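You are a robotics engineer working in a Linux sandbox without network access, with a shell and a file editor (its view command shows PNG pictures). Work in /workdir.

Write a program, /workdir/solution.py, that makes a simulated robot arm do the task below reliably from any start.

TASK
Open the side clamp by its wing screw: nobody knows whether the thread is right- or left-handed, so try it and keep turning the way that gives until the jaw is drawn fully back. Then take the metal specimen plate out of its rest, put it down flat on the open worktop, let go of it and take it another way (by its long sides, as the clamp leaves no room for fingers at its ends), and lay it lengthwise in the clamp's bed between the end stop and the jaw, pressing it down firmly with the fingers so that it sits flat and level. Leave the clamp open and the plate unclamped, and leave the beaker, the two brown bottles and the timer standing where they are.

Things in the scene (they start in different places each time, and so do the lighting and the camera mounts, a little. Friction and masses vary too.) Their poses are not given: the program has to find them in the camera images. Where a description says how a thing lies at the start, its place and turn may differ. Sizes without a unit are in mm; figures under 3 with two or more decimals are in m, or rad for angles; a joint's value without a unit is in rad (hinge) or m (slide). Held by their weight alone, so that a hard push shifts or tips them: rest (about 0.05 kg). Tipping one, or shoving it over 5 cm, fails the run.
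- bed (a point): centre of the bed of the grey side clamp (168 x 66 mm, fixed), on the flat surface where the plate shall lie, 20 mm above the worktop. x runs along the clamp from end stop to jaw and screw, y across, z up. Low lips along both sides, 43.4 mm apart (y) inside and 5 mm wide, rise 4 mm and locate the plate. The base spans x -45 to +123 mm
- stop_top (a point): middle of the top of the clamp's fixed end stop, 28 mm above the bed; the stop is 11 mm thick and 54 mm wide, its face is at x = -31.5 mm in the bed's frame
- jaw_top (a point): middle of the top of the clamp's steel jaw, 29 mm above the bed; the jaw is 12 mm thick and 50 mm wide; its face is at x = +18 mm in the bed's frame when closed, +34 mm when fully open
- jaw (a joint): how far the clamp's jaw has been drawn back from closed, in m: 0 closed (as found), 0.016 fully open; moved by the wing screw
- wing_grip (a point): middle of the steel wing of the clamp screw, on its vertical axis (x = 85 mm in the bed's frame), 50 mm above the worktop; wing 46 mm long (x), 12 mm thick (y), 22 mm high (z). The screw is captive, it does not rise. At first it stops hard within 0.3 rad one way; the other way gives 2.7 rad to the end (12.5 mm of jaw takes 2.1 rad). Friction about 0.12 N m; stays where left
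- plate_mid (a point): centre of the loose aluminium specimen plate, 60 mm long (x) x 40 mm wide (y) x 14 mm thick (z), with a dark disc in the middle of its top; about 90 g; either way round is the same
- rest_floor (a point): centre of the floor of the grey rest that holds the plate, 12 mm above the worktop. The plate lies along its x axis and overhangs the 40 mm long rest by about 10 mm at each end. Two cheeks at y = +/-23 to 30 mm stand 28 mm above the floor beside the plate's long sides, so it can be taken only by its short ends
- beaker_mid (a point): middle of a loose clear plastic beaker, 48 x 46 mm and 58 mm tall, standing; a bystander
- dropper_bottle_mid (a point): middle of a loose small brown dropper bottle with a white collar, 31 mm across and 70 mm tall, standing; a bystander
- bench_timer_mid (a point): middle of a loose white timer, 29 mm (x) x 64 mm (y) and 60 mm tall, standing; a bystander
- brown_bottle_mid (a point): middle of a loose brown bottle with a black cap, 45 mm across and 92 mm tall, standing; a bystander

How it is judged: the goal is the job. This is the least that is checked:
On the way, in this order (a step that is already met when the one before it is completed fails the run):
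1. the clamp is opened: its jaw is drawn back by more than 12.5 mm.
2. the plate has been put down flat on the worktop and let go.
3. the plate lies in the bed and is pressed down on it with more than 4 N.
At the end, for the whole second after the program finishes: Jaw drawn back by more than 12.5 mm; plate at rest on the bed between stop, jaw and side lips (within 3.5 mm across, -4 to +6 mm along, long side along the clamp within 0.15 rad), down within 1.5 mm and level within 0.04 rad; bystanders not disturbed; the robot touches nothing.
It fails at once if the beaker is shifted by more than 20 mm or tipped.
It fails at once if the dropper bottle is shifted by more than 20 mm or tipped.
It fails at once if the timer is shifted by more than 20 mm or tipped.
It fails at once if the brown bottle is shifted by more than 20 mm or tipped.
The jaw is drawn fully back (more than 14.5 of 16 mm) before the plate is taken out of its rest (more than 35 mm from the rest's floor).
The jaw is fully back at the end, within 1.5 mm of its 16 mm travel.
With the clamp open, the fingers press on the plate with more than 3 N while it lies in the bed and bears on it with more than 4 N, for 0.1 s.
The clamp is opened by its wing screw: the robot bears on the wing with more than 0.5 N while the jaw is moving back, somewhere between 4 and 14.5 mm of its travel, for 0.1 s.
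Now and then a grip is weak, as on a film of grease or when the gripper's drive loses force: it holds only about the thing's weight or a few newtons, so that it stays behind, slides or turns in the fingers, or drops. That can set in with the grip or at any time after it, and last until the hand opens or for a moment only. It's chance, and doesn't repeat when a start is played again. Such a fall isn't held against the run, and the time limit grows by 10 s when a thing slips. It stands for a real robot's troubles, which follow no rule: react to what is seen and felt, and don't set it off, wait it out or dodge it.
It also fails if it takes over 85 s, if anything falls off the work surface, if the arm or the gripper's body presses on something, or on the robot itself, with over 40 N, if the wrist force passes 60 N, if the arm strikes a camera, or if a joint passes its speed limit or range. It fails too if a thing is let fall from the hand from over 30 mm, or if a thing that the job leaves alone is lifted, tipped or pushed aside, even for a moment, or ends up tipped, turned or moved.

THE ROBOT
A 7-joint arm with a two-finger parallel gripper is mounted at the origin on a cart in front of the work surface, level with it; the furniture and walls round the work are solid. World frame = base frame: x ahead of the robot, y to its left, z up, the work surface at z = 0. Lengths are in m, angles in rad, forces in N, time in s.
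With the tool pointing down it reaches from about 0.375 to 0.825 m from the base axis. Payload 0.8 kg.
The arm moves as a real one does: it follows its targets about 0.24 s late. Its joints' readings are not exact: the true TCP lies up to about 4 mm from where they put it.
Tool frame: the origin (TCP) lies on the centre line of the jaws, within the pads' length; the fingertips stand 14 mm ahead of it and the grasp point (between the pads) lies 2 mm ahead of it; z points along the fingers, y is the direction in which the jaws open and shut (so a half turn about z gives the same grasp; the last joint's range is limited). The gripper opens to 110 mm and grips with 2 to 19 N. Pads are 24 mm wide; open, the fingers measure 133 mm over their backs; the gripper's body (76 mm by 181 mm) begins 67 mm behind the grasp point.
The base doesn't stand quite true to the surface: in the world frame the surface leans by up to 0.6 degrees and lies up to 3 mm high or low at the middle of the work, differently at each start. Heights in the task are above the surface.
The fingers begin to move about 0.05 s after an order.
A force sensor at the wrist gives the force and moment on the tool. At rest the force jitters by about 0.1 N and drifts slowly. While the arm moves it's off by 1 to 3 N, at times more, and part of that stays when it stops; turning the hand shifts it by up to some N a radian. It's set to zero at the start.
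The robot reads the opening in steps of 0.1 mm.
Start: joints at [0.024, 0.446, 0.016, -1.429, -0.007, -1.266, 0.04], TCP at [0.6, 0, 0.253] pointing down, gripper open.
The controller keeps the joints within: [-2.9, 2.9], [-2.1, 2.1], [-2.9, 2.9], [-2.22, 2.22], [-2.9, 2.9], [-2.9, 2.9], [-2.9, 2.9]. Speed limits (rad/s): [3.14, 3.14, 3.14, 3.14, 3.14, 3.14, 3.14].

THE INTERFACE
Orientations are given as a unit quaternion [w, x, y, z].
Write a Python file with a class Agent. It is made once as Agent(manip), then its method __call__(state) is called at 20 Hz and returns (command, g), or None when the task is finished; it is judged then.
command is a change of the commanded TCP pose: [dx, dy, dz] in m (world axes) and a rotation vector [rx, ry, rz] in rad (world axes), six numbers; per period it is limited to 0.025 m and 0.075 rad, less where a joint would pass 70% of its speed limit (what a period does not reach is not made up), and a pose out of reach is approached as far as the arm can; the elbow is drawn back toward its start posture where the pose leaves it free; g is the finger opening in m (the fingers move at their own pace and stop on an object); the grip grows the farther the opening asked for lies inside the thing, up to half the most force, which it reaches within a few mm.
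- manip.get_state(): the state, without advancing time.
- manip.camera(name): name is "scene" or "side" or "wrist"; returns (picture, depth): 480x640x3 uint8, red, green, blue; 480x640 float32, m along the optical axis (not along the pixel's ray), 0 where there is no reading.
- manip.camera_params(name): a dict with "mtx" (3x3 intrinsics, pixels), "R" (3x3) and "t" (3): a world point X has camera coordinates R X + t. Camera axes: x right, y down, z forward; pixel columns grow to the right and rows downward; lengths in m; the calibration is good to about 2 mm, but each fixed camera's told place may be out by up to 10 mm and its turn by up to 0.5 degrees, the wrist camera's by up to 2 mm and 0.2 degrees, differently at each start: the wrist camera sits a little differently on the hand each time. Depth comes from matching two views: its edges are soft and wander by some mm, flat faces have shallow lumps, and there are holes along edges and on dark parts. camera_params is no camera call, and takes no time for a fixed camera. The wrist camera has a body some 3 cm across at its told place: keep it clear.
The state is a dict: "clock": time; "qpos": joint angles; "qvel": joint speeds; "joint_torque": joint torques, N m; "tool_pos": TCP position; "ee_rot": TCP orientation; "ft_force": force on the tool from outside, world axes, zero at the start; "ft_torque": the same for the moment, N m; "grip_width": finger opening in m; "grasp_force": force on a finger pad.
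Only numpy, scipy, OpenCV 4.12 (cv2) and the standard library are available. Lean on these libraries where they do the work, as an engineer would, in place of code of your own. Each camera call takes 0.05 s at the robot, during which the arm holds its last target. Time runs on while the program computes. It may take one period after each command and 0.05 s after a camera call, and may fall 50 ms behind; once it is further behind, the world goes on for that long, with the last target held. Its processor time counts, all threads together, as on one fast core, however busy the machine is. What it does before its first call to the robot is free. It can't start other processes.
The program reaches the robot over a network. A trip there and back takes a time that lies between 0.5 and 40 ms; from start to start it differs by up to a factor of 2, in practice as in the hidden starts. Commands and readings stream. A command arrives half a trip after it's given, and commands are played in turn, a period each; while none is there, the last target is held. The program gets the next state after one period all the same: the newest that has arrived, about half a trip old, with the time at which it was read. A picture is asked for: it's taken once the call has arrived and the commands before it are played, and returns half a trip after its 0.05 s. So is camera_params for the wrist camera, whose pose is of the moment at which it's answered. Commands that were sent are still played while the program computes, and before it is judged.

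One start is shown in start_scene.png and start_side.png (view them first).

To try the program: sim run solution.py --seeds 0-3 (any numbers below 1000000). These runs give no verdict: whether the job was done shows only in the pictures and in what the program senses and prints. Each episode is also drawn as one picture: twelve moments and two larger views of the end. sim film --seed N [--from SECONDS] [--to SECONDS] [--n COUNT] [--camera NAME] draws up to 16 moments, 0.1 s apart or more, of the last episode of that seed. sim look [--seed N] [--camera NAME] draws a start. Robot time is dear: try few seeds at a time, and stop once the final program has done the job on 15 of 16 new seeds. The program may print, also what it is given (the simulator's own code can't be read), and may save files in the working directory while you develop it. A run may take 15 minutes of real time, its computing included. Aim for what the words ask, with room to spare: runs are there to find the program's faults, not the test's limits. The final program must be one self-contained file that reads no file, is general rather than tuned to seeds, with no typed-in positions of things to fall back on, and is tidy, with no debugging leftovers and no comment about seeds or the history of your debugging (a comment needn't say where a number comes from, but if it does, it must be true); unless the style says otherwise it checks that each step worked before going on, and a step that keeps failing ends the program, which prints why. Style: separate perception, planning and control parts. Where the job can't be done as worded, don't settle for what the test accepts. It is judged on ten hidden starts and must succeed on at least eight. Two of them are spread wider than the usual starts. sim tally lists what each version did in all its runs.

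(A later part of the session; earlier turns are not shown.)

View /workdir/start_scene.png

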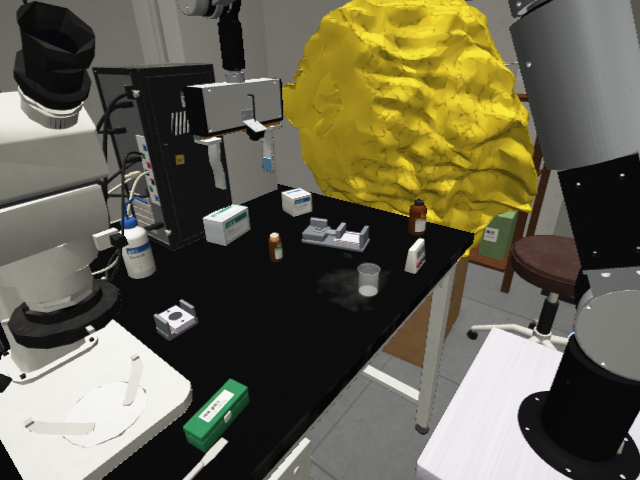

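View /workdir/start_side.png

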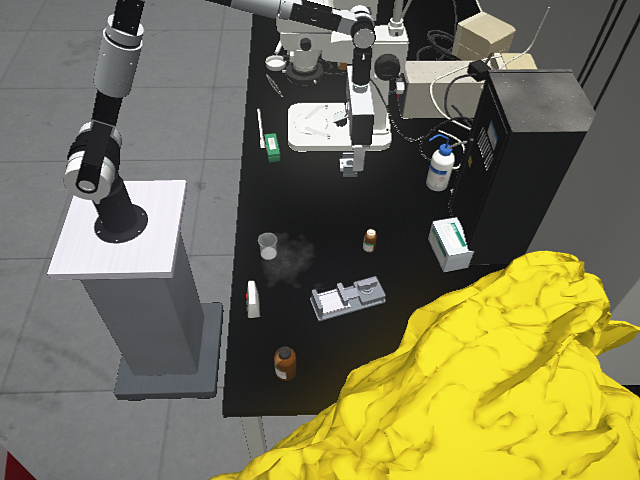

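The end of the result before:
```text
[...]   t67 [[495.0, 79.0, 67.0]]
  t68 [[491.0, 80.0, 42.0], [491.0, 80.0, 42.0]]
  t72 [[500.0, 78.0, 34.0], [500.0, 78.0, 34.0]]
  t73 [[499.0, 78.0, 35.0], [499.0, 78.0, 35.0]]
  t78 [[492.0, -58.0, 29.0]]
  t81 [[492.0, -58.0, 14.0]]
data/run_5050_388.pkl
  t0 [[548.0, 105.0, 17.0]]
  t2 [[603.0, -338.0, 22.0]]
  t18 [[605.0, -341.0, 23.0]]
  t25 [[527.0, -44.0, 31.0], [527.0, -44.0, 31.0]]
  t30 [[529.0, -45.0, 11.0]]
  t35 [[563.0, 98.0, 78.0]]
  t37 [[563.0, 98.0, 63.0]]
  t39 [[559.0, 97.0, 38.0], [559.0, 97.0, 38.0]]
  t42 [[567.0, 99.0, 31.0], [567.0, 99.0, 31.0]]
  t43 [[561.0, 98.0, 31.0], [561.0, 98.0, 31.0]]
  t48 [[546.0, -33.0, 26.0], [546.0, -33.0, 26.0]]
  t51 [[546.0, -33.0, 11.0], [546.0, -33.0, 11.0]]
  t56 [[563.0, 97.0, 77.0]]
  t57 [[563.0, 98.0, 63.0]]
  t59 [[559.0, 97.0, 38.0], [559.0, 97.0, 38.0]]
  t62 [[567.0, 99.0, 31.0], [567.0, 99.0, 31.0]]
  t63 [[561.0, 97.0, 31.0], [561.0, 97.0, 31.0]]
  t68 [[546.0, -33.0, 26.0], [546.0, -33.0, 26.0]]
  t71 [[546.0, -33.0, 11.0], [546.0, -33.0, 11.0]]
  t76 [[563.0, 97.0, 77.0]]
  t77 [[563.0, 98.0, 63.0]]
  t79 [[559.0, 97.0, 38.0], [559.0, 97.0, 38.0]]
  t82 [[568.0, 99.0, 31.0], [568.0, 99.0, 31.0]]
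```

```bash
cd /workdir && cat src/e_job.py
```

```bash
cd /workdir && cat src/a_head.py && cat src/b_perc.py | head -330
```

```bash
cd /workdir && cat src/b_perc.py | tail -n +331; cat ed.py
```

```text
# ------------------------------------------------------------------------- job

class Job:
    """The steps of the task, each checked before the next."""

    # Viewpoints (x, y, z, yaw) that together cover the arm's reach on the bench.
    SURVEY_POSES = ((0.51, -0.26, 0.30, 0.0), (0.48, 0.07, 0.30, 0.0), (0.64, 0.05, 0.30, 0.0),
                    (0.64, -0.27, 0.30, 0.0), (0.42, -0.30, 0.30, 0.0))
    WING_GRIP_DEPTH = 17 * MM       # fingertips below the wing's top
    WING_OPENING = 34 * MM
    END_GRIP_HEIGHT = 4.5 * MM      # fingertips above the plate's underside
    SIDE_GRIP_HEIGHT = 7.5 * MM     # the same, leaving room for the lips
    PRESS_FORCE = 12.0

    def __init__(self, manip, arm):
        self.manip, self.arm = manip, arm
        self.bench = BenchMap()
        self.cameras = self.planner = self.clamp = self.plate = None
        self.direction = 0          # the way the screw opens, once known
        self.rest = None            # where the plate lay at first
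        self.plate_yaw = 0.0        # the hand's turn from the held plate's length
        self.was_put_down = False

    def run(self):
        yield from self.survey()
        yield from self.open_clamp()
        yield from self.seat_plate()

    def report(self, text):
        print(f"{self.arm.state['clock']:5.1f} s  {text}")

    def look(self):
        return self.cameras.wrist(self.arm.width)

    def hand_radius(self):
        """How far the fingers, and the plate if it is held, stand out from the TCP."""
        arm = self.arm
        fingers = np.hypot(max(arm.width, arm.opening) / 2 + FINGER_THICKNESS, FINGER_WIDTH / 2)
        return max(fingers, np.hypot(PLATE_LENGTH, PLATE_WIDTH) / 2) if arm.held_width else fingers

    def go(self, position, yaw, hang=TIP):
        """Travel to a pose by a clear route."""
        arm = self.arm
        laden = arm.held_width is not None
        goal = np.r_[position, yaw]
        waypoints = self.planner.route(arm.target, goal, self.hand_radius(), hang, laden)
        yield from arm.rise(waypoints[0][2])
        yield from arm.move(*waypoints, speed=0.22 if laden else arm.SPEED, blend=0.4)
        if waypoints[-1][2] > goal[2]:
            yield from arm.settle(8 * MM, speed=0.08)
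            yield from arm.move(goal, speed=0.12)

    # Finding things

    def survey(self):
        """Map the bench from above until the clamp and the plate are found."""
        arm = self.arm
        self.cameras = Cameras(self.manip, arm.tool, arm.width)
        clutter = tall_clutter([self.cameras.fixed("scene"), self.cameras.fixed("side")], arm.tool)
        view = self.look()
        worktop = fit_worktop(view)
        self.planner = Planner(self.bench, clutter, worktop)
        self.bench.add(view)
        self.plate = PlateFinder.find(view)
        for pose in self.SURVEY_POSES:
            yield from arm.move(pose)
            yield from arm.settle(8 * MM, speed=0.03)
            view = self.look()
            self.bench.add(view)
            self.clamp = self.bench.find_clamp(worktop)
            self.plate = self.plate or PlateFinder.find(view, self.clamp)
            if self.plate is not None and self.clamp is not None:
                self.rest = self.plate
                self.report("found the clamp and the plate")
                return
        raise Failure(f"the {'clamp' if self.clamp is None else 'plate'} is not to be seen")

    # The wing screw

    def wing_point(self, above=0.0):
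        """TCP position with the fingertips this far above the wing's top."""
        return self.clamp.bed.to_world((WING_X, 0.0, WING_TOP)) + (above + TIP) * UP

    def inspect_clamp(self, yaw):
        """Measure the clamp, its jaw and its wing from above the wing."""
        arm = self.arm
        for above, opening in ((25 * MM, 80 * MM), (60 * MM, FULL_OPENING)):
            position = self.wing_point(above)
            position[2] = max(position[2], self.planner.safe_height(position, opening / 2 + FINGER_THICKNESS) + TIP)
            yield from arm.rise(position[2])
            arm.opening = opening
            yield from self.go(position, yaw)
            yield from arm.settle(4 * MM)
            view = self.look()
            self.bench.add(view)
            clamp = ClampModel.fit(view, self.clamp)
            if clamp is not None:
                self.clamp = clamp
                return
        raise Failure("the clamp cannot be measured")

    def screw_angle(self):
        """How far the screw is opened: the wing tells it finely, the jaw tells which half turn."""
        by_jaw = self.clamp.jaw / JAW_TRAVEL * SCREW_TRAVEL
        return by_jaw + wrap(self.direction * self.clamp.wing - by_jaw, np.pi)

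    def open_clamp(self):
        """Turn the screw, grip by grip, until the jaw is seen to be fully back."""
        arm, planner = self.arm, self.planner
        yaw = min(planner.equivalent_yaws(self.wing_point(), self.clamp.bed.yaw),
                  key=lambda y: abs(planner.wrist_angle(self.wing_point(), y)))
        yield from self.inspect_clamp(yaw)
        margin = planner.turning_margin(self.wing_point(-self.WING_GRIP_DEPTH))
        for _ in range(6):
            outcome = yield from self.work_wing(margin)
            yield from arm.set_fingers(self.WING_OPENING)
            yaw = arm.target[3]
            if outcome == "free" and self.direction:        # out of wrist: take the wing again a half turn back
                yaw = self.wing_yaw(yaw, margin)
            yield from self.inspect_clamp(yaw)
            if outcome == "stop" and self.clamp.jaw < 3 * MM:
                self.direction = 0
            opened = self.screw_angle() / SCREW_TRAVEL * JAW_TRAVEL if self.direction else 0.0
            self.report(f"turn ended '{outcome}': jaw back {opened / MM:.1f} mm by the wing, "
                        f"{self.clamp.jaw / MM:.1f} mm by sight")
            slack = 0.6 * MM if outcome == "stop" else 0.2 * MM
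            if opened > JAW_TRAVEL - slack and self.clamp.jaw > JAW_TRAVEL - 2.5 * MM:
                self.clamp.jaw = JAW_TRAVEL
                return
        raise Failure("the jaw does not come fully back")

    def wing_yaw(self, yaw, margin):
        """Of the hand yaws that take the wing as yaw does, the one with most turn left to open it."""
        grip = self.wing_point(-self.WING_GRIP_DEPTH)
        return max(self.planner.equivalent_yaws(grip, yaw),
                   key=lambda y: self.planner.stroke(grip, y, self.direction, margin))

    def work_wing(self, margin):
        """Take the wing and turn it as far as one grip allows; returns how the turn ended."""
        arm, planner = self.arm, self.planner
        grip = self.wing_point(-self.WING_GRIP_DEPTH)
        yaw = arm.target[3] + wrap(self.clamp.bed.yaw + self.clamp.wing - arm.target[3], np.pi)
        if self.direction and planner.stroke(grip, yaw, self.direction, margin) < 0.5:
            yaw = self.wing_yaw(yaw, margin)
        closed_yaw = yaw - (self.direction * self.screw_angle() if self.direction else self.clamp.wing)
        roomier = max((1, -1), key=lambda d: planner.stroke(grip, yaw, d, margin))
        arm.opening = self.WING_OPENING
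        yield from arm.move(np.r_[self.wing_point(12 * MM), yaw])
        yield from arm.settle(5 * MM, speed=0.04)
        if not (yield from arm.descend(np.r_[grip, yaw])):
            return "bumped"
        yield from arm.settle(2 * MM)
        free_torque = yield from arm.mean_reading("ft_torque")
        if not (yield from arm.grip(WING_THICKNESS)):
            return "weak"
        for direction in (self.direction or roomier, -roomier):
            known = self.direction != 0
            opened = direction * (arm.target[3] - closed_yaw)
            angle = min(SCREW_TRAVEL + 0.3 - opened, planner.stroke(grip, arm.target[3], direction, margin))

            def rate_at(turned):
                near_stop = opened + turned > SCREW_TRAVEL - 0.3 or (not known and opened + turned < 0.6)
                return 0.5 if near_stop else 1.2

            outcome = yield from arm.twist(direction, angle, rate_at, free_torque)
            if not known and direction * (arm.pose[3] - closed_yaw) > 0.6:
                self.direction = direction
            elif not known and outcome == "stop":
                self.direction = -direction
            if self.direction == direction or outcome == "weak":
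                break
        return outcome

    # The plate

    def seat_plate(self):
        """Act on where the plate is seen to lie, until it is pressed home in the bed."""
        for _ in range(10):
            try:
                if self.was_put_down and self.is_seated(self.plate):
                    if (yield from self.press_plate()):
                        return
                    continue
                by_ends = yield from self.approach_plate()
                if by_ends is None:
                    continue
                ready = self.was_put_down and self.is_on_worktop(self.plate) and not by_ends
                if not (yield from self.pick(by_ends)):
                    continue
                if not ready or not (yield from self.lay_in_bed()):
                    yield from self.put_on_worktop()
            except Slip:
                self.report("the plate slipped out of the fingers")
                yield from self.search_plate()
        raise Failure("the plate could not be seated in the bed")

    def is_over_rest(self, point):
        return np.linalg.norm((point - self.rest.origin)[:2]) < 12 * MM

    def is_on_worktop(self, plate):
        height = plate.origin[2] - height_of(self.planner.worktop, plate.origin)
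        return abs(height - PLATE_THICKNESS) < 5 * MM and plate.tilt < 0.06

    def is_seated(self, plate):
        x, y, z = self.clamp.bed.to_local(plate.origin)
        lean = np.linalg.norm(np.cross(plate.axes[:, 2], self.clamp.bed.axes[:, 2]))
        return (abs(x - SEAT_X) < 4 * MM and abs(y) < 2.7 * MM and abs(z - PLATE_THICKNESS) < 1.3 * MM
                and lean < 0.035 and abs(wrap(plate.yaw - self.clamp.bed.yaw, np.pi)) < 0.1)

    def observe(self):
        """Look for the plate and, when it is at the clamp, measure the clamp in the same view."""
        view = self.look()
        self.planner.worktop = fit_worktop(view)
        plate = PlateFinder.find(view, self.clamp)
        if plate is not None:
            self.plate = plate
            if np.linalg.norm((plate.origin - self.clamp.seat)[:2]) < 30 * MM:
                self.clamp = ClampModel.fit(view, self.clamp, plate) or self.clamp
        return view, plate

    def search_plate(self):
        """Look for a lost plate, first below the hand, then over the whole bench."""
        arm = self.arm
        here = arm.pose
        yield from arm.rise(0.15)
        arm.opening = FULL_OPENING
        for pose in (np.r_[here[:2], 0.16, here[3]], *self.SURVEY_POSES):
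            yield from self.go(np.array(pose[:3]), pose[3])
            yield from arm.settle(5 * MM, speed=0.015)
            if self.observe()[1] is not None:
                return
        raise Failure("the plate is not to be seen lying anywhere")

    def takes_by_ends(self, plate):
        """Whether the plate has to be taken by its ends rather than by its long sides."""
        at_ends, at_sides = (self.planner.finger_room(plate, by_ends) for by_ends in (True, False))
        pitch, roll = np.abs(plate.axes[2, :2])
        if self.is_over_rest(plate.origin):
            return True
        if min(at_ends, at_sides) > 4 * MM:
            return roll > pitch if plate.tilt > 0.15 else not self.was_put_down
        return at_ends > at_sides

    def grip_point(self, by_ends):
        """TCP position for taking the plate; lower if one of the gripped faces hangs low."""
        half, axis = (PLATE_LENGTH / 2, 0) if by_ends else (PLATE_WIDTH / 2, 1)
        height = self.END_GRIP_HEIGHT if by_ends else self.SIDE_GRIP_HEIGHT
        tips = plate_box(self.plate).pose.origin + (height - PLATE_THICKNESS / 2) * UP
        tips[2] = min(tips[2], self.plate.origin[2] - half * abs(self.plate.axes[2, axis]) - 5 * MM)
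        tips[2] = max(tips[2], height_of(self.planner.worktop, tips) + 3 * MM)
        grip = tips + TIP * UP
        room = self.planner.clearance(grip, self.plate.yaw + by_ends * np.pi / 2, self.planner.obstacles_near(grip))
        return grip + np.clip(6 * MM - room, 0, 9 * MM - height) * UP

    def approach_plate(self):
        """Hover over the plate and measure it. Returns whether to take it by its ends; None if it moved."""
        arm = self.arm
        expected = self.plate
        by_ends = self.takes_by_ends(expected)
        grip = self.grip_point(by_ends)
        yaw = self.planner.choose_yaw(grip, expected.yaw + by_ends * np.pi / 2, arm.target[3])
        arm.opening = (PLATE_LENGTH if by_ends else PLATE_WIDTH) + 2 * FINGER_ROOM
        yield from self.go(grip + 45 * MM * UP, yaw)
        yield from arm.settle(4 * MM)
        view, plate = self.observe()
        if plate is None:
            yield from self.search_plate()
            return None
        self.bench.add(view, plate)
        moved = np.linalg.norm(self.plate.origin - expected.origin) > 15 * MM
        turned = abs(wrap(self.plate.yaw - expected.yaw, np.pi)) > 0.3
        return None if moved or turned else by_ends

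    def pick(self, by_ends):
        """Take the measured plate and lift it clear; False if the grip is not sound."""
        arm = self.arm
        grip = self.grip_point(by_ends)
        yaw = arm.target[3] + wrap(self.plate.yaw + by_ends * np.pi / 2 - arm.target[3], np.pi)
        width = PLATE_LENGTH if by_ends else PLATE_WIDTH
        yield from arm.move(np.r_[grip + 30 * MM * UP, yaw], speed=0.1, blend=0.15)
        if (yield from arm.descend(np.r_[grip, yaw])):
            yield from arm.settle(1.2 * MM, speed=0.003)
            if (yield from arm.grip(width)):
                self.report(f"took the plate by its {'ends' if by_ends else 'long sides'}")
                arm.held_width = width
                self.plate_yaw = by_ends * np.pi / 2
                yield from self.lift_clear()
                return True
        self.report("no sound grip on the plate")
        yield from arm.set_fingers(width + 2 * FINGER_ROOM)
        yield from arm.rise(grip[2] + 35 * MM)
        return False

    def lift_clear(self):
        """Free the gripped plate. It leaves the rest low and lengthwise, as a fall onto the rest would tumble it."""
        arm = self.arm
        grip, yaw = arm.target[:3], arm.target[3]
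        if not self.is_over_rest(grip):
            yield from arm.rise(grip[2] + 16 * MM, speed=0.07)
            return
        lies_in_rest = self.plate.tilt < 0.06 and abs(wrap(self.plate.yaw - self.rest.yaw, np.pi)) < 0.1
        way_out = self.planner.way_out(grip + 9 * MM * UP, yaw, self.clamp.seat) if lies_in_rest else None
        if way_out is None:
            yield from arm.rise(grip[2] + CHEEK_HEIGHT + 14 * MM, speed=0.07)
            return
        yield from arm.rise(way_out[2], speed=0.04)
        yield from arm.settle(1.8 * MM, speed=0.02)
        yield from arm.move(np.r_[way_out, yaw], speed=0.09)
        yield from arm.settle(6 * MM, speed=0.06)

    def observe_in_hand(self):
        """The view and the held plate's pose; None for the pose if it is not seen in the fingers."""
        view, plate = self.observe()
        held = plate is not None and np.linalg.norm(plate.origin - view.tool.origin) < 30 * MM
        return view, plate if held else None

    def let_go(self):
        arm = self.arm
        yield from arm.set_fingers(arm.width + 2 * FINGER_ROOM - 4 * MM)

    def put_on_worktop(self):
        """Put the held plate down on open worktop, lying along the clamp, and let go."""
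        arm, planner = self.arm, self.planner
        spot = planner.free_spot(arm.target[:3], self.clamp.seat, self.clamp.bed.yaw)
        hang = TIP + self.SIDE_GRIP_HEIGHT
        yaw = planner.choose_yaw(spot + hang * UP, self.clamp.bed.yaw + self.plate_yaw, arm.target[3])
        yield from self.go(spot + (hang + 15 * MM) * UP, yaw, hang)
        yield from arm.settle(4 * MM)
        view, plate = self.observe_in_hand()
        if plate is None:
            plate = Pose(view.tool.origin - (hang - PLATE_THICKNESS) * UP, axes_from(UP, yaw - self.plate_yaw))
        gap = planner.worktop.to_local(plate_box(plate).corners())[:, 2].min()
        if not (yield from arm.touch_down(view.tool.origin[2] - gap, reach=12 * MM)):
            raise Failure("the worktop was not felt under the plate")
        self.plate = Pose(np.r_[plate.origin[:2], height_of(planner.worktop, plate.origin) + PLATE_THICKNESS],
                          axes_from(UP, plate.yaw))
        yield from self.let_go()
        self.was_put_down = True
        self.report("put the plate on the worktop")
        yield from arm.rise(self.plate.origin[2] + TIP + 10 * MM)

    def aim_at_seat(self):
        """Hand pose (x, y, z, yaw) that would seat the held plate; None if it has shifted in the fingers."""
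        view, plate = self.observe_in_hand()
        if plate is None:
            return None
        pad_overlap = plate.origin[2] - (view.tool.origin[2] - TIP)
        if plate.tilt > 0.07 or pad_overlap < 2 * MM:
            return None
        yaw = view.tool.yaw + wrap(self.clamp.bed.yaw - plate.yaw, np.pi)
        return np.r_[view.tool.origin + self.clamp.seat - plate.origin,
                     self.arm.target[3] + wrap(yaw - self.arm.target[3])]

    def lower_into_bed(self):
        """Lower the plate in stages, aiming anew before each narrowing.

        Corrections are made on the way down: a joint that reverses sticks and throws the hand aside.
        Returns "seated", "caught" on the clamp, or "shifted" in the fingers.
        """
        arm = self.arm
        for height in (JAW_TOP + 4 * MM, LIP_TOP + 4 * MM, 0.0):
            yield from arm.settle(1.0 * MM, speed=0.003)
            seat = self.aim_at_seat()
            if seat is None:
                return "shifted"
            lead_in = np.r_[seat[:2], arm.target[2] - 2 * MM, seat[3]]
            if height > 0 and not (yield from arm.descend(lead_in, seat + (0, 0, height, 0), speed=0.025, limit=3.5)):
                return "caught"
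        yield from arm.move(lead_in, speed=0.01, blend=0.1)
        yield from arm.settle(0.9 * MM)
        touched = yield from arm.touch_down(seat[2], reach=8 * MM)
        return "seated" if touched and arm.pose[2] < seat[2] + 2 * MM else "caught"

    def lay_in_bed(self):
        """Lay the held plate between the lips and let go; False if it is still in the hand."""
        arm = self.arm
        hang = TIP + self.SIDE_GRIP_HEIGHT
        seated = self.clamp.seat + (hang - PLATE_THICKNESS) * UP
        hover = seated + (JAW_TOP + 18 * MM) * UP
        yaw = self.planner.choose_yaw(seated, self.clamp.bed.yaw, arm.target[3])
        yield from self.go(hover, yaw, hang)
        for _ in range(2):
            outcome = yield from self.lower_into_bed()
            if outcome == "seated":
                yield from self.let_go()
                self.report("laid the plate in the bed")
                yield from arm.rise(self.clamp.seat[2] + TIP + 14 * MM)
                yield from arm.settle(4 * MM)
                if self.observe()[1] is None:
                    yield from self.search_plate()
                return True
            self.report(f"the plate {outcome} on the way into the bed")
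            yield from arm.rise(hover[2], speed=0.05)
            if outcome == "shifted":
                break
        return False

    def press_plate(self):
        """Press the plate home with the fingertips and draw back; True if it is then seen to sit flat."""
        arm = self.arm
        top = self.plate.origin + TIP * UP
        yaw = arm.target[3] + wrap(self.clamp.bed.yaw - arm.target[3], np.pi)
        if np.linalg.norm(arm.target[:2] - top[:2]) > 8 * MM or abs(yaw - arm.target[3]) > 0.2:
            yield from self.go(top + 30 * MM * UP, yaw)
        arm.opening = 10 * MM
        yield from arm.move(np.r_[top + 6 * MM * UP, yaw], speed=0.08, blend=0.15)
        yield from arm.set_fingers(arm.opening)
        pressed = yield from arm.press(top[2], self.PRESS_FORCE, 0.5)
        yield from arm.rise(top[2] + 8 * MM)
        arm.opening = 60 * MM
        yield from arm.rise(top[2] + 50 * MM)
        yield from arm.settle(4 * MM)
        if self.observe()[1] is None:
            yield from self.search_plate()
        x, y, z = self.clamp.bed.to_local(self.plate.origin) / MM
        self.report(f"{'pressed' if pressed else 'could not press'} the plate: {x:+.1f} mm along, {y:+.1f} mm across, "
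                    f"top {z:.1f} mm above the bed")
        return pressed and self.is_seated(self.plate)


class Agent:
    def __init__(self, manip):
        self.arm = Arm()
        self.job = Job(manip, self.arm)
        self.steps = self.job.run()

    def __call__(self, state):
        self.arm.state = state
        try:
            return next(self.steps)
        except StopIteration:
            self.job.report("done")
        except Failure as failure:
            self.job.report(f"stopped: {failure}")
        return None
```

```text
"""Open a side clamp by its wing screw and lay a specimen plate in its bed.

Parts: perception (pictures to poses), planning (poses to hand poses and
paths), control (motion and force primitives) and the job that ties them up.
Motions are generators that yield one command per control period.
"""
from dataclasses import dataclass

import cv2
import numpy as np
from scipy import ndimage, optimize
from scipy.spatial import ConvexHull
from scipy.spatial.transform import Rotation

cv2.setNumThreads(1)

MM = 1e-3
PERIOD = 0.05
UP = np.array([0.0, 0.0, 1.0])
CORNERS = np.array([(x, y, z) for x in (-1, 1) for y in (-1, 1) for z in (-1, 1)])

# Robot.
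START_TCP = (0.6, 0.0, 0.2525)
REACH = (0.39, 0.80)
TIP = 14 * MM                       # fingertips ahead of the TCP
FULL_OPENING = 110 * MM
FINGER_WIDTH, FINGER_THICKNESS, FINGER_LENGTH = 24 * MM, 13 * MM, 79 * MM
FINGER_ROOM = 8 * MM                # between each pad and the plate on the way down and up
WRIST_LIMIT = 2.7                   # used part of the last joint's range

# Plate and rest.
PLATE_LENGTH, PLATE_WIDTH, PLATE_THICKNESS = 60 * MM, 40 * MM, 14 * MM
DISC_RADIUS, DOT_RADIUS, DOT_OFFSET = 12 * MM, 2.5 * MM, 22.5 * MM
CHEEK_HEIGHT = 28 * MM              # above the rest's floor

# Clamp; heights are above the bed.
BED_HEIGHT = 20 * MM                # above the worktop
LIP_TOP, JAW_TOP, WING_TOP = 4 * MM, 29 * MM, 41 * MM
WING_X, WING_THICKNESS = 85 * MM, 12 * MM
JAW_TRAVEL, SCREW_TRAVEL = 16 * MM, 2.7
SEAT_X = 1.25 * MM                  # midway between the stop and the open jaw


class Failure(Exception):
    """A step cannot be completed; the message says why."""


def wrap(angle, period=2 * np.pi):
    return (angle + period / 2) % period - period / 2


def azimuth(point):
    return np.arctan2(point[1], point[0])


def heading(yaw):
    return np.array([np.cos(yaw), np.sin(yaw), 0.0])


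def axes_from(normal, yaw):
    """Rotation whose z axis is normal and whose x axis heads along yaw."""
    x = heading(yaw)
    x[2] = -(x @ normal) / normal[2]
    x /= np.linalg.norm(x)
    return np.column_stack([x, np.cross(normal, x), normal])


def hand_axes(yaw):
    """Tool orientation with the fingers down and the camera toward yaw."""
    return axes_from(UP, yaw) * (1, -1, -1)


@dataclass
class Pose:
    origin: np.ndarray
    axes: np.ndarray

    @property
    def yaw(self):
        return np.arctan2(self.axes[1, 0], self.axes[0, 0])

    @property
    def tilt(self):
        return np.arccos(min(1.0, abs(self.axes[2, 2])))

    def to_world(self, points):
        return np.asarray(points) @ self.axes.T + self.origin

    def to_local(self, points):
        return (np.asarray(points) - self.origin) @ self.axes

    def moved(self, local):
        return Pose(self.to_world(local), self.axes)


@dataclass
class Box:
    pose: Pose
    half: np.ndarray

    @staticmethod
    def between(low, high):
        return Box(Pose(np.add(low, high) / 2, np.eye(3)), np.subtract(high, low) / 2)

    def corners(self):
        return self.pose.to_world(CORNERS * self.half)

    def contains(self, points):
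        return (np.abs(self.pose.to_local(points)) < self.half).all(-1)

    def distance(self, points):
        """Signed: negative inside."""
        q = np.abs(self.pose.to_local(points)) - self.half
        return np.linalg.norm(np.maximum(q, 0), axis=-1) + np.minimum(q.max(-1), 0)


@dataclass
class Clamp:
    bed: Pose
    jaw: float = 0.0                # how far the jaw is drawn back
    wing: float = 0.0               # the wing's turn from the bed's x axis

    @property
    def seat(self):
        """Where the middle of the plate's top lies when it is seated."""
        return self.bed.to_world((SEAT_X, 0.0, PLATE_THICKNESS))


# ------------------------------------------------------------------ perception

class View:
    """One picture with its depth, as seen from a known camera pose."""

    def __init__(self, picture, depth, mtx, camera, tool=None, opening=None):
        self.grey = np.minimum.reduce(cv2.split(picture))       # the darkest channel stands glare best
        self.depth, self.mtx, self.camera = depth, mtx, camera
        self.tool, self.opening = tool, opening
        # Soft depth edges trail a skirt of false points behind each outline.
        kernel = np.ones((3, 3), np.uint8)
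        nearest = cv2.erode(np.where(depth > 0, depth, np.float32(99)), kernel)
        spread = cv2.dilate(depth, kernel) - nearest
        self.solid = (depth > 0) & (spread < 9 * depth / self.mtx[0, 0])

    def rays(self, u, v):
        """World directions through pixels, of unit length along the optical axis."""
        x = (u - self.mtx[0, 2]) / self.mtx[0, 0]
        y = (v - self.mtx[1, 2]) / self.mtx[1, 1]
        return np.stack([x, y, np.ones_like(x)], -1) @ self.camera.axes.T

    def project(self, points):
        q = self.camera.to_local(points) @ self.mtx.T
        return q[..., :2] / q[..., 2:]

    def cloud(self, step=1, around=None):
        """Trustworthy world points, optionally only in the picture box of some points."""
        u0, v0, u1, v1 = 0, 0, self.depth.shape[1], self.depth.shape[0]
        if around is not None:
            pixels = np.clip(self.project(around), 0, (u1, v1)).astype(int)
            (u0, v0), (u1, v1) = pixels.min(0), pixels.max(0)
        v, u = np.nonzero(self.solid[v0:v1:step, u0:u1:step])
        v, u = v * step + v0, u * step + u0
        return self.camera.origin + self.rays(u, v) * self.depth[v, u, None]

    def sample(self, image, pixels):
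        """Interpolated image values at a 2-D array of pixels."""
        return cv2.remap(image, pixels.astype(np.float32), None, cv2.INTER_LINEAR).astype(float)

    def fingers(self):
        half = np.array([FINGER_WIDTH, FINGER_THICKNESS, FINGER_LENGTH]) / 2
        return [Box(self.tool.moved((0, side * (self.opening / 2 + half[1]), TIP - half[2])), half)
                for side in (-1, 1)]


class Cameras:
    """Takes views; corrects the wrist camera's told place by the sight of the fingers."""

    def __init__(self, manip, tool, opening):
        self.manip = manip
        told = self.told_pose(manip.camera_params("wrist"))
        self.tool_in_camera = Pose(told.to_local(tool.origin), told.axes.T @ tool.axes)
        self.mount_error = np.zeros(3)
        self.mount_error = self.measure_mount_error(self.wrist(opening))

    @staticmethod
    def told_pose(params):
        return Pose(-params["R"].T @ params["t"], params["R"].T)

    def fixed(self, name):
        params = self.manip.camera_params(name)
        return View(*self.manip.camera(name), params["mtx"], self.told_pose(params))

    def wrist(self, opening):
        picture, depth = self.manip.camera("wrist")
        params = self.manip.camera_params("wrist")
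        told = self.told_pose(params)
        tool = Pose(told.to_world(self.tool_in_camera.origin), told.axes @ self.tool_in_camera.axes)
        camera = Pose(told.origin - tool.axes @ self.mount_error, told.axes)
        return View(picture, depth, params["mtx"], camera, tool, opening)

    @staticmethod
    def measure_mount_error(view):
        """Where the open fingers appear less where they are, in tool axes."""
        x, y, z = view.tool.to_local(view.cloud()).T
        off_pad = np.abs(y) - view.opening / 2
        pads = (np.abs(x) < 6 * MM) & (np.abs(z) < 7 * MM) & (np.abs(off_pad) < 4 * MM)
        fronts = ((np.abs(x - FINGER_WIDTH / 2) < 4 * MM) & (np.abs(z + 40 * MM) < 10 * MM)
                  & (np.abs(off_pad - 9.5 * MM) < 5 * MM))
        left, right = y[pads & (y < 0)], y[pads & (y > 0)]
        if min(len(left), len(right), fronts.sum()) < 30:
            return np.zeros(3)
        return np.array([np.median(x[fronts]) - FINGER_WIDTH / 2, (np.median(left) + np.median(right)) / 2, 0.0])


def fit_plane(points, tolerances):
    """Plane through points, shedding those beyond each tolerance in turn."""
    kept = points
    for tolerance in tolerances:
        if len(kept) < 30:
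            return None
        centre = kept.mean(0)
        normal = np.linalg.eigh(np.cov(kept.T))[1][:, 0]
        kept = points[np.abs((points - centre) @ normal) < tolerance]
    return Pose(centre, axes_from(normal * np.sign(normal[2]), 0.0))


def fit_worktop(view):
    points = view.cloud(step=6)
    plane = fit_plane(points[np.abs(points[:, 2]) < 12 * MM], np.array([4, 2, 1.5, 1.5]) * MM)
    if plane is None or plane.tilt > 0.05:
        raise Failure("the worktop is not in view")
    return plane


def height_of(plane, point):
    """World z of a plane at the point's x and y."""
    normal = plane.axes[:, 2]
    return plane.origin[2] - (point[:2] - plane.origin[:2]) @ normal[:2] / normal[2]


def tall_clutter(views, tool):
    """Points of things higher than the bystanders, without the arm, which stretches from the base to tool."""
    points = np.vstack([view.cloud() for view in views])
    points = points[Box.between((0.2, -0.7, 0.11), (1.0, 0.55, 0.6)).contains(points)]
    along, across, _ = Pose(np.zeros(3), axes_from(UP, azimuth(tool.origin))).to_local(points).T
    points = points[(np.abs(across) > 0.15) | (along > np.hypot(*tool.origin[:2]) + 0.15)]
    size = 15 * MM
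    keys = np.ravel_multi_index(np.floor(points / size + 64).astype(int).T, (160,) * 3)
    _, first, counts = np.unique(keys, return_index=True, return_counts=True)
    return points[first[counts >= 8]]


class ClampModel:
    """The clamp as rounded boxes in the bed's frame, and its fit to a view."""

    # x from, to; y from, to; z from, to; rounding
    BOXES = MM * np.array([
        [-45, 123, -33, 33, -23, -10, 2.5],         # base
        [-42.5, -31.5, -27, 27, -14, 28, 2],        # end stop
        [-31.5, 34, -26.7, 26.7, -14, 0, 0.3],      # bed
        [-31.5, 30, 21.7, 26.7, -4, 4, 0.3],        # lips
        [-31.5, 30, -26.7, -21.7, -4, 4, 0.3],
        [62, 122, -30, 30, -14, 10, 3],             # screw housing
        [22, 64, -12, 12, 1, 11, 0.3],              # jaw's shank
        [18, 30, -25, 25, 0, 29, 2],                # jaw
        [-23, 23, -6, 6, 19, 41, 2.5],              # wing, about its axis
    ])
    SHANK, JAW, WING = 6, 7, 8
    CENTRES = (BOXES[:, 0:6:2] + BOXES[:, 1:6:2]) / 2
    HALVES = (BOXES[:, 1:6:2] - BOXES[:, 0:6:2]) / 2
    ROUNDINGS = BOXES[:, 6]
    BOUNDS = Box.between(MM * np.array([-55, -42, -16]), MM * np.array([133, 42, 47]))

    @classmethod
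    def part_poses(cls, jaw, wing):
        poses = [Pose(centre.copy(), np.eye(3)) for centre in cls.CENTRES]
        poses[cls.SHANK].origin[0] += jaw
        poses[cls.JAW].origin[0] += jaw
        poses[cls.WING] = Pose(cls.CENTRES[cls.WING] + (WING_X, 0, 0), axes_from(UP, wing))
        return poses

    @classmethod
    def gap(cls, clamp, points):
        """Signed distance of world points from the clamp's surface."""
        points = clamp.bed.to_local(points)
        local = np.stack([pose.to_local(points) for pose in cls.part_poses(clamp.jaw, clamp.wing)])
        q = np.abs(local) - (cls.HALVES - cls.ROUNDINGS[:, None])[:, None]
        outside = np.linalg.norm(np.maximum(q, 0), axis=-1)
        return (outside + np.minimum(q.max(-1), 0) - cls.ROUNDINGS[:, None]).min(0)

    @classmethod
    def height_picture(cls, cell):
        """Heights above the worktop, columns along x, and the pixel of the bed's centre."""
        low, high = cls.BOUNDS.corners().min(0), cls.BOUNDS.corners().max(0)
        x, y = np.meshgrid(np.arange(low[0], high[0], cell), np.arange(low[1], high[1], cell))
        points = np.stack([x, y, 0 * x], -1)
        heights = np.zeros(x.shape, np.float32)
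        for pose, half in zip(cls.part_poses(0.0, 0.0), cls.HALVES):
            inside = (np.abs(pose.to_local(points))[..., :2] < half[:2]).all(-1)
            heights = np.maximum(heights, inside * np.float32(pose.origin[2] + half[2] + BED_HEIGHT))
        return heights, -low[:2] / cell

    @classmethod
    def outline(cls, view, clamp):
        """Points of the clamp's outline (bed frame) and their outward picture normals."""
        ball = np.array([(i, j, k) for i in (0, 1, 2) for j in (0, 1, 2) for k in (0, 1, 2) if i + j + k])
        ball = ball / np.linalg.norm(ball, axis=1, keepdims=True)
        points, normals, hulls = [], [], []
        for part, (pose, half, rounding) in enumerate(
                zip(cls.part_poses(clamp.jaw, clamp.wing), cls.HALVES, cls.ROUNDINGS)):
            corners = pose.to_world((CORNERS[:, None] * (half - rounding + rounding * ball)).reshape(-1, 3))
            corners[:, 2] = np.maximum(corners[:, 2], -BED_HEIGHT)
            hull = ConvexHull(view.project(clamp.bed.to_world(corners)))
            hulls.append(hull.equations)
            if part >= cls.SHANK:
                continue
            for (a, b), equation in zip(hull.simplices, hull.equations):
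                count = int(np.linalg.norm(hull.points[a] - hull.points[b]) / 3)
                if count >= 5:
                    points.append(np.linspace(corners[a], corners[b], count)[1:-1])
                    normals.append(np.tile(equation[:2], (count - 2, 1)))
        points, normals = np.vstack(points), np.vstack(normals)
        outside = view.project(clamp.bed.to_world(points)) + 0.5 * normals
        free = np.all([(outside @ e[:, :2].T + e[:, 2]).max(1) > 0 for e in hulls], axis=0)
        return points[free], normals[free]

    @classmethod
    def match_outline(cls, view, clamp, screens):
        """Pair outline points with the step from bright clamp to dark worktop beside them."""
        points, normals = cls.outline(view, clamp)
        pixels = view.project(clamp.bed.to_world(points))
        offsets = np.arange(-6, 6.1, 0.5)
        across = pixels[:, None] + offsets[:, None] * normals[:, None]
        grey = view.sample(view.grey, across)
        fall = grey[:, :-2] - grey[:, 2:]
        best = np.argmax((fall / (grey[:, 2:] + 20))[:, 3:-3], axis=1) + 3
        window = best[:, None] + np.arange(-3, 4)
        weight = np.maximum(np.take_along_axis(fall, window, 1), 0) + 1e-6
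        shift = (weight * offsets[1:-1][window]).sum(1) / weight.sum(1)
        good = ((across >= 0) & (across < np.array(view.grey.shape[::-1]) - 1)).all((1, 2))
        good &= (weight.max(1) > 20) & (grey[:, -3:].max(1) < 0.75 * grey.max(1))
        for box in screens:
            sides = ConvexHull(view.project(box.corners())).equations
            good &= (pixels @ sides[:, :2].T + sides[:, 2]).max(1) > 6
        return points[good], normals[good], (pixels + shift[:, None] * normals)[good]

    @classmethod
    def fit(cls, view, guess, plate=None):
        """Refine a clamp's pose on depth and outline; None if the view disagrees with it.

        Without a plate in the way the jaw and the wing are measured too.
        """
        normal = fit_worktop(view).axes[:, 2]
        screens = view.fingers() + ([] if plate is None else [plate_box(plate)])
        cloud = view.cloud(step=2, around=guess.bed.to_world(cls.BOUNDS.corners()))
        keep = cls.BOUNDS.contains(guess.bed.to_local(cloud))
        cloud = cloud[keep & np.all([box.distance(cloud) > 5 * MM for box in screens], axis=0)]
        if len(cloud) < 300:
            return None
        jaw, wing = cls.read_joints(guess.bed.to_local(cloud)) if plate is None else (guess.jaw, guess.wing)
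        samples = cloud[::len(cloud) // 1000 + 1]
        stiffness = np.array([0.3, 0.3, 0.3, 0.3, 0.3 if plate is None else 30, 1.0])

        def clamp_of(x):
            """x: shift (mm), turn (0.01 rad), jaw shift (mm) and the outline's swelling (pixels)."""
            bed = Pose(guess.bed.origin + x[:3] * MM, axes_from(normal, guess.bed.yaw + x[3] / 100))
            return Clamp(bed, jaw + x[4] * MM, wing)

        def residuals(x, near, edge):
            clamp = clamp_of(x)
            terms = [cls.gap(clamp, near) / MM]
            if edge is not None:
                points, normals, seen = edge
                terms.append(2 * (((view.project(clamp.bed.to_world(points)) - seen) * normals).sum(1) + x[5]))
            return np.concatenate(terms)

        x = np.zeros(6)
        for gate, use_outline in ((8 * MM, False), (4 * MM, True), (2 * MM, True), (2 * MM, True)):
            clamp = clamp_of(x)
            near = samples[np.abs(cls.gap(clamp, samples)) < gate]
            edge = cls.match_outline(view, clamp, screens) if use_outline else None
            weights = 1 / np.hypot(1, residuals(x, near, edge) / (gate / MM / 3))
            x = optimize.least_squares(lambda x: np.r_[weights * residuals(x, near, edge), stiffness * x],
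                                       x, method="lm", x_scale=1.0, xtol=0.1, ftol=0.05).x
            if plate is None:
                wing = cls.read_joints(clamp_of(x).bed.to_local(cloud))[1]
        clamp = clamp_of(x)
        agreement = np.mean(np.abs(cls.gap(clamp, samples)) < 2 * MM)
        return clamp if agreement > 0.6 else None

    @staticmethod
    def read_joints(local):
        """Rough jaw travel, and wing angle (modulo a half turn) from the parts' tops."""
        x, y, z = local.T
        tops = []
        for top, region in ((JAW_TOP, (np.abs(y) < 20 * MM) & (np.abs(x - 30 * MM) < 24 * MM)),
                            (WING_TOP, np.hypot(x - WING_X, y) < 30 * MM)):
            region &= np.abs(z - top) < 4 * MM
            if region.sum() < 20:
                raise Failure("the clamp's jaw or wing is not in view")
            tops.append(local[region & (z > np.percentile(z[region], 70) - 1.0 * MM), :2])
        along = np.linalg.eigh(np.cov(tops[1].T))[1][:, 1]
        return np.median(tops[0][:, 0]) - 24 * MM, wrap(np.arctan2(along[1], along[0]), np.pi)


def plate_box(plate):
    """The plate's body, from the pose of its top."""
    return Box(plate.moved(-PLATE_THICKNESS / 2 * UP), np.array([PLATE_LENGTH, PLATE_WIDTH, PLATE_THICKNESS]) / 2)


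class PlateFinder:
    """Finds the plate by the disc and two dots on its top or, where those do not show, by its shape."""

    CELL = 0.4 * MM
    MIDDLE = 115
    GRID = np.stack(np.meshgrid(*[np.arange(-MIDDLE, MIDDLE + 1) * CELL] * 2, [0.0]), -1)[:, :, 0]

    @classmethod
    def find(cls, view, clamp=None):
        """Pose of the middle of the plate's top, x along its length; or None.

        The clamp's bed has much the plate's shape, so shape alone counts only once the clamp is known.
        """
        for pixel in cls.disc_candidates(view):
            pose = cls.measure(view, pixel, cls.read_marks)
            if pose is not None:
                return pose
        for pixel in [] if clamp is None else cls.flat_candidates(view):
            pose = cls.measure(view, pixel, cls.read_shape)
            if pose is not None and ClampModel.gap(clamp, pose.origin[None])[0] > 7 * MM:
                return pose
        return None

    @staticmethod
    def disc_candidates(view):
        """Centres of round dark patches of the disc's size, the roundest first."""
        found = []
        for level in (251, *range(245, 49, -15)):
            contours, _ = cv2.findContours((view.grey < level).astype(np.uint8),
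                                           cv2.RETR_LIST, cv2.CHAIN_APPROX_NONE)
            for contour in contours:
                if not 35 < len(contour) < 400:
                    continue
                (u, v), axes, _ = cv2.fitEllipse(contour)
                if not (3 < u < view.depth.shape[1] - 4 and 3 < v < view.depth.shape[0] - 4 and min(axes) > 8):
                    continue
                depth = view.depth[int(v) - 3:int(v) + 4, int(u) - 3:int(u) + 4]
                if not depth.any() or view.grey[int(v), int(u)] >= level:
                    continue
                radius = max(axes) / 2 * np.median(depth[depth > 0]) / view.mtx[0, 0]
                misfit = abs(cv2.contourArea(contour) / (np.pi / 4 * axes[0] * axes[1]) - 1)
                if abs(radius / DISC_RADIUS - 1) < 0.25 and misfit < 0.15:
                    found.append((misfit, u, v))
        centres = []
        for _, u, v in sorted(found):
            if all(np.hypot(u - a, v - b) > 5 for a, b in centres):
                centres.append((u, v))
        return centres[:6]
```

```text
    @staticmethod
    def flat_candidates(view):
        """The place between the pads, and centres of low, bright, smooth patches of about the plate's area."""
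        depth = cv2.medianBlur(view.depth, 5)
        bend = np.abs(cv2.Laplacian(cv2.GaussianBlur(depth, (0, 0), 1.5), -1))
        smooth = (depth > 0) & (bend < 0.25 * depth / view.mtx[0, 0])
        _, labels, stats, centres = cv2.connectedComponentsWithStats(smooth.astype(np.uint8), connectivity=4)
        found = [tuple(view.project(view.tool.to_world((0, 0, 6 * MM))))]
        for label in 1 + np.nonzero(stats[1:, cv2.CC_STAT_AREA] > 400)[0]:
            u, v = centres[label]
            distance = depth[int(v), int(u)]
            area = stats[label, cv2.CC_STAT_AREA] * (distance / view.mtx[0, 0]) ** 2
            point = view.camera.origin + view.rays(u, v) * distance
            if (0.25 < area / (PLATE_LENGTH * PLATE_WIDTH) < 1.3 and 0 < point[2] < 55 * MM
                    and np.median(view.grey[labels == label]) > 110):
                found.append((u, v))
        return found

    @staticmethod
    def measure(view, pixel, read):
        """Fit the plane at a pixel and let read find the plate in it."""
        u, v = int(pixel[0]), int(pixel[1])
        depth = view.depth[v - 3:v + 4, u - 3:u + 4]
        if not depth.any():
            return None
        ray = view.rays(*np.array(pixel))
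        centre = view.camera.origin + ray * np.median(depth[depth > 0])
        cloud = view.cloud(around=centre + 32 * MM * CORNERS)
        plane = fit_plane(cloud[np.linalg.norm(cloud - centre, axis=1) < 15 * MM], (2 * MM, MM, MM))
        if plane is None or plane.tilt > 1.0:
            return None
        pose = Pose(centre, plane.axes)
        for _ in range(2):
            normal = plane.axes[:, 2]
            sight = pose.origin - view.camera.origin
            centre = view.camera.origin + sight * ((plane.origin - view.camera.origin) @ normal) / (sight @ normal)
            pose = read(view, Pose(centre, plane.axes))
            if pose is None:
                return None
            on_top = Box(pose, MM * np.array([26, 16, 3])).contains(cloud)
            plane = fit_plane(cloud[on_top], (1.5 * MM, MM, MM))
            if plane is None:
                return None
        return pose

    @classmethod
    def read_marks(cls, view, frame):
        """Centre and direction of the marks, in a picture rectified onto the plate's top."""
        face = view.sample(view.grey, view.project(frame.to_world(cls.GRID)))
        radius = np.linalg.norm(cls.GRID, axis=-1)
        dark = np.median(face[radius < DISC_RADIUS - 3 * MM])
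        bright = np.percentile(face[np.abs(radius - DISC_RADIUS - 3.5 * MM) < 1.5 * MM], 60)
        if bright - dark < 7:
            return None
        marked = np.clip((bright - face) / (bright - dark), 0, 1)
        labels, count = ndimage.label(marked > 0.5)
        index = np.arange(1, count + 1)
        radii = np.sqrt(ndimage.sum_labels(marked > 0.5, labels, index) / np.pi) * cls.CELL
        centres = (np.array(ndimage.center_of_mass(marked, labels, index))[:, ::-1] - cls.MIDDLE) * cls.CELL
        disc = labels[cls.MIDDLE, cls.MIDDLE] - 1
        if disc < 0 or abs(radii[disc] - DISC_RADIUS) > 1.5 * MM:
            return None
        spokes = centres - centres[disc]
        sized = (np.abs(radii - DOT_RADIUS) < MM) & (np.abs(np.linalg.norm(spokes, axis=1) - DOT_OFFSET) < 1.5 * MM)
        dots = [spoke for spoke, centre in zip(spokes[sized], centres[sized])
                if marked[np.abs(np.linalg.norm(cls.GRID[..., :2] - centre, axis=-1) - 4.5 * MM) < MM].mean() < 0.3]
        pairs = [a - b for a in dots for b in dots if np.linalg.norm(a + b) < 2 * MM]
        if not pairs and len(dots) != 1:
            return None
        return cls.pose_in(frame, centres[disc], (pairs or dots)[0])

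    @classmethod
    def read_shape(cls, view, frame):
        """Centre and direction of a raised rectangle of the plate's size, in depth rectified onto its top."""
        points = frame.to_world(cls.GRID)
        depth = view.sample(cv2.medianBlur(view.depth, 5), view.project(points))
        sunk = np.where(depth > 0, depth - view.camera.to_local(points)[..., 2], np.nan)
        labels, _ = ndimage.label(ndimage.binary_opening(np.abs(sunk) < 3 * MM, iterations=4))
        face = labels == labels[cls.MIDDLE, cls.MIDDLE]
        if labels[cls.MIDDLE, cls.MIDDLE] == 0 or face.sum() * cls.CELL ** 2 < 0.8 * PLATE_LENGTH * PLATE_WIDTH:
            return None
        rim = cls.GRID[face & ~ndimage.binary_erosion(face)]
        half = np.array([PLATE_LENGTH, PLATE_WIDTH, 1.0]) / 2

        def off_outline(x, points=rim):
            """x: centre (mm) and turn (0.03 rad) of the plate's outline."""
            return Box(Pose(np.r_[x[:2] * MM, 0.0], axes_from(UP, 0.03 * x[2])), half).distance(points) / MM

        inner = cls.GRID[face, :2]
        start = np.r_[inner.mean(0) / MM, azimuth(np.linalg.eigh(np.cov(inner.T))[1][:, 1]) / 0.03]
        x = optimize.least_squares(off_outline, start, loss="cauchy", x_scale=1.0, ftol=1e-4).x
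        around = sunk[np.abs(off_outline(x, cls.GRID) - 5) < 1]
        if np.mean(np.abs(off_outline(x)) < 1.5) < 0.55 or np.mean(around > 4 * MM) < 0.12:
            return None
        return cls.pose_in(frame, x[:2] * MM, heading(0.03 * x[2])[:2])

    @staticmethod
    def pose_in(frame, centre, along):
        return Pose(frame.to_world((*centre, 0.0)), axes_from(frame.axes[:, 2], azimuth(frame.axes[:, :2] @ along)))


class BenchMap:
    """Heights above the worktop, gathered from wrist views."""

    CELL = 4 * MM
    CORNER = np.array([0.25, -0.6])
    SHAPE = (175, 275)

    def __init__(self):
        self.heights = np.zeros(self.SHAPE, np.float32)
        self.seen = np.zeros(self.SHAPE, bool)
        self.places = self.CORNER + (np.moveaxis(np.indices(self.SHAPE), 0, -1) + 0.5) * self.CELL

    def cells(self, points):
        index = np.floor((points[..., :2] - self.CORNER) / self.CELL).astype(int)
        return tuple(np.moveaxis(np.clip(index, 0, np.array(self.SHAPE) - 1), -1, 0))

    def add(self, view, plate=None):
        """Enter a view, leaving out the hand and, if its pose is given, the plate."""
        points = view.cloud(step=2)
        if plate is not None:
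            points = points[plate_box(plate).distance(points) > 6 * MM]
        heights = fit_worktop(view).to_local(points)[:, 2]
        on_hand = view.tool.to_local(points)[:, 2] < TIP - FINGER_LENGTH + 20 * MM
        on_hand |= np.any([box.distance(points) < 15 * MM for box in view.fingers()], axis=0)
        keep = ~on_hand & (heights > -10 * MM)
        cells = self.cells(points[keep])
        fresh = np.zeros(self.SHAPE, np.float32)
        np.maximum.at(fresh, cells, heights[keep].astype(np.float32))
        raised = (fresh > 6 * MM).astype(np.uint8)
        fresh[cv2.boxFilter(raised, -1, (3, 3), normalize=False) < 3] = 0       # lone false readings
        self.heights = np.maximum(self.heights, fresh)
        self.seen[cells] = True

    def known(self):
        """Cells that were seen; small holes in the depth count as seen."""
        return cv2.morphologyEx(self.seen.astype(np.uint8), cv2.MORPH_CLOSE, np.ones((7, 7), np.uint8)) > 0

    def bare(self):
        return self.known() & (self.heights < 6 * MM)

    def find_clamp(self, worktop):
        """The best match of the clamp's relief, or None if it is a poor one."""
        template, bed_pixel = ClampModel.height_picture(self.CELL)
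        template = cv2.GaussianBlur(template, (0, 0), 1.0)
        size = int(np.hypot(*self.SHAPE))
        relief = cv2.GaussianBlur(np.ascontiguousarray(np.minimum(self.heights.T, 0.08)), (0, 0), 1.0)
        best = (np.inf,)
        for degrees in range(0, 360, 6):
            turn = cv2.getRotationMatrix2D((relief.shape[1] / 2, relief.shape[0] / 2), degrees, 1.0)
            turn[:, 2] += (size - np.array(relief.shape[::-1])) / 2
            scores = cv2.matchTemplate(cv2.warpAffine(relief, turn, (size, size)), template, cv2.TM_SQDIFF)
            score, _, corner, _ = cv2.minMaxLoc(scores)
            if score < best[0]:
                best = (score, degrees, cv2.invertAffineTransform(turn) @ (*(corner + bed_pixel), 1.0))
        score, degrees, cell = best
        if score > 0.15 * np.sum(template ** 2):
            return None
        place = self.CORNER + (cell + 0.5) * self.CELL
        return Clamp(Pose(np.array([*place, height_of(worktop, place) + BED_HEIGHT]),
                          axes_from(worktop.axes[:, 2], wrap(np.radians(degrees)))))


def edit(f,*pairs):
    s=open(f).read()
    for p in pairs:
        if len(p)==2:
            assert s.count(p[0])==1,(f,p[0],s.count(p[0])); s=s.replace(*p)
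        else:
            a=s.index(p[0]);b=s.index(p[1],a);s=s[:a]+p[2]+s[b:]
    open(f,'w').write(s)
```

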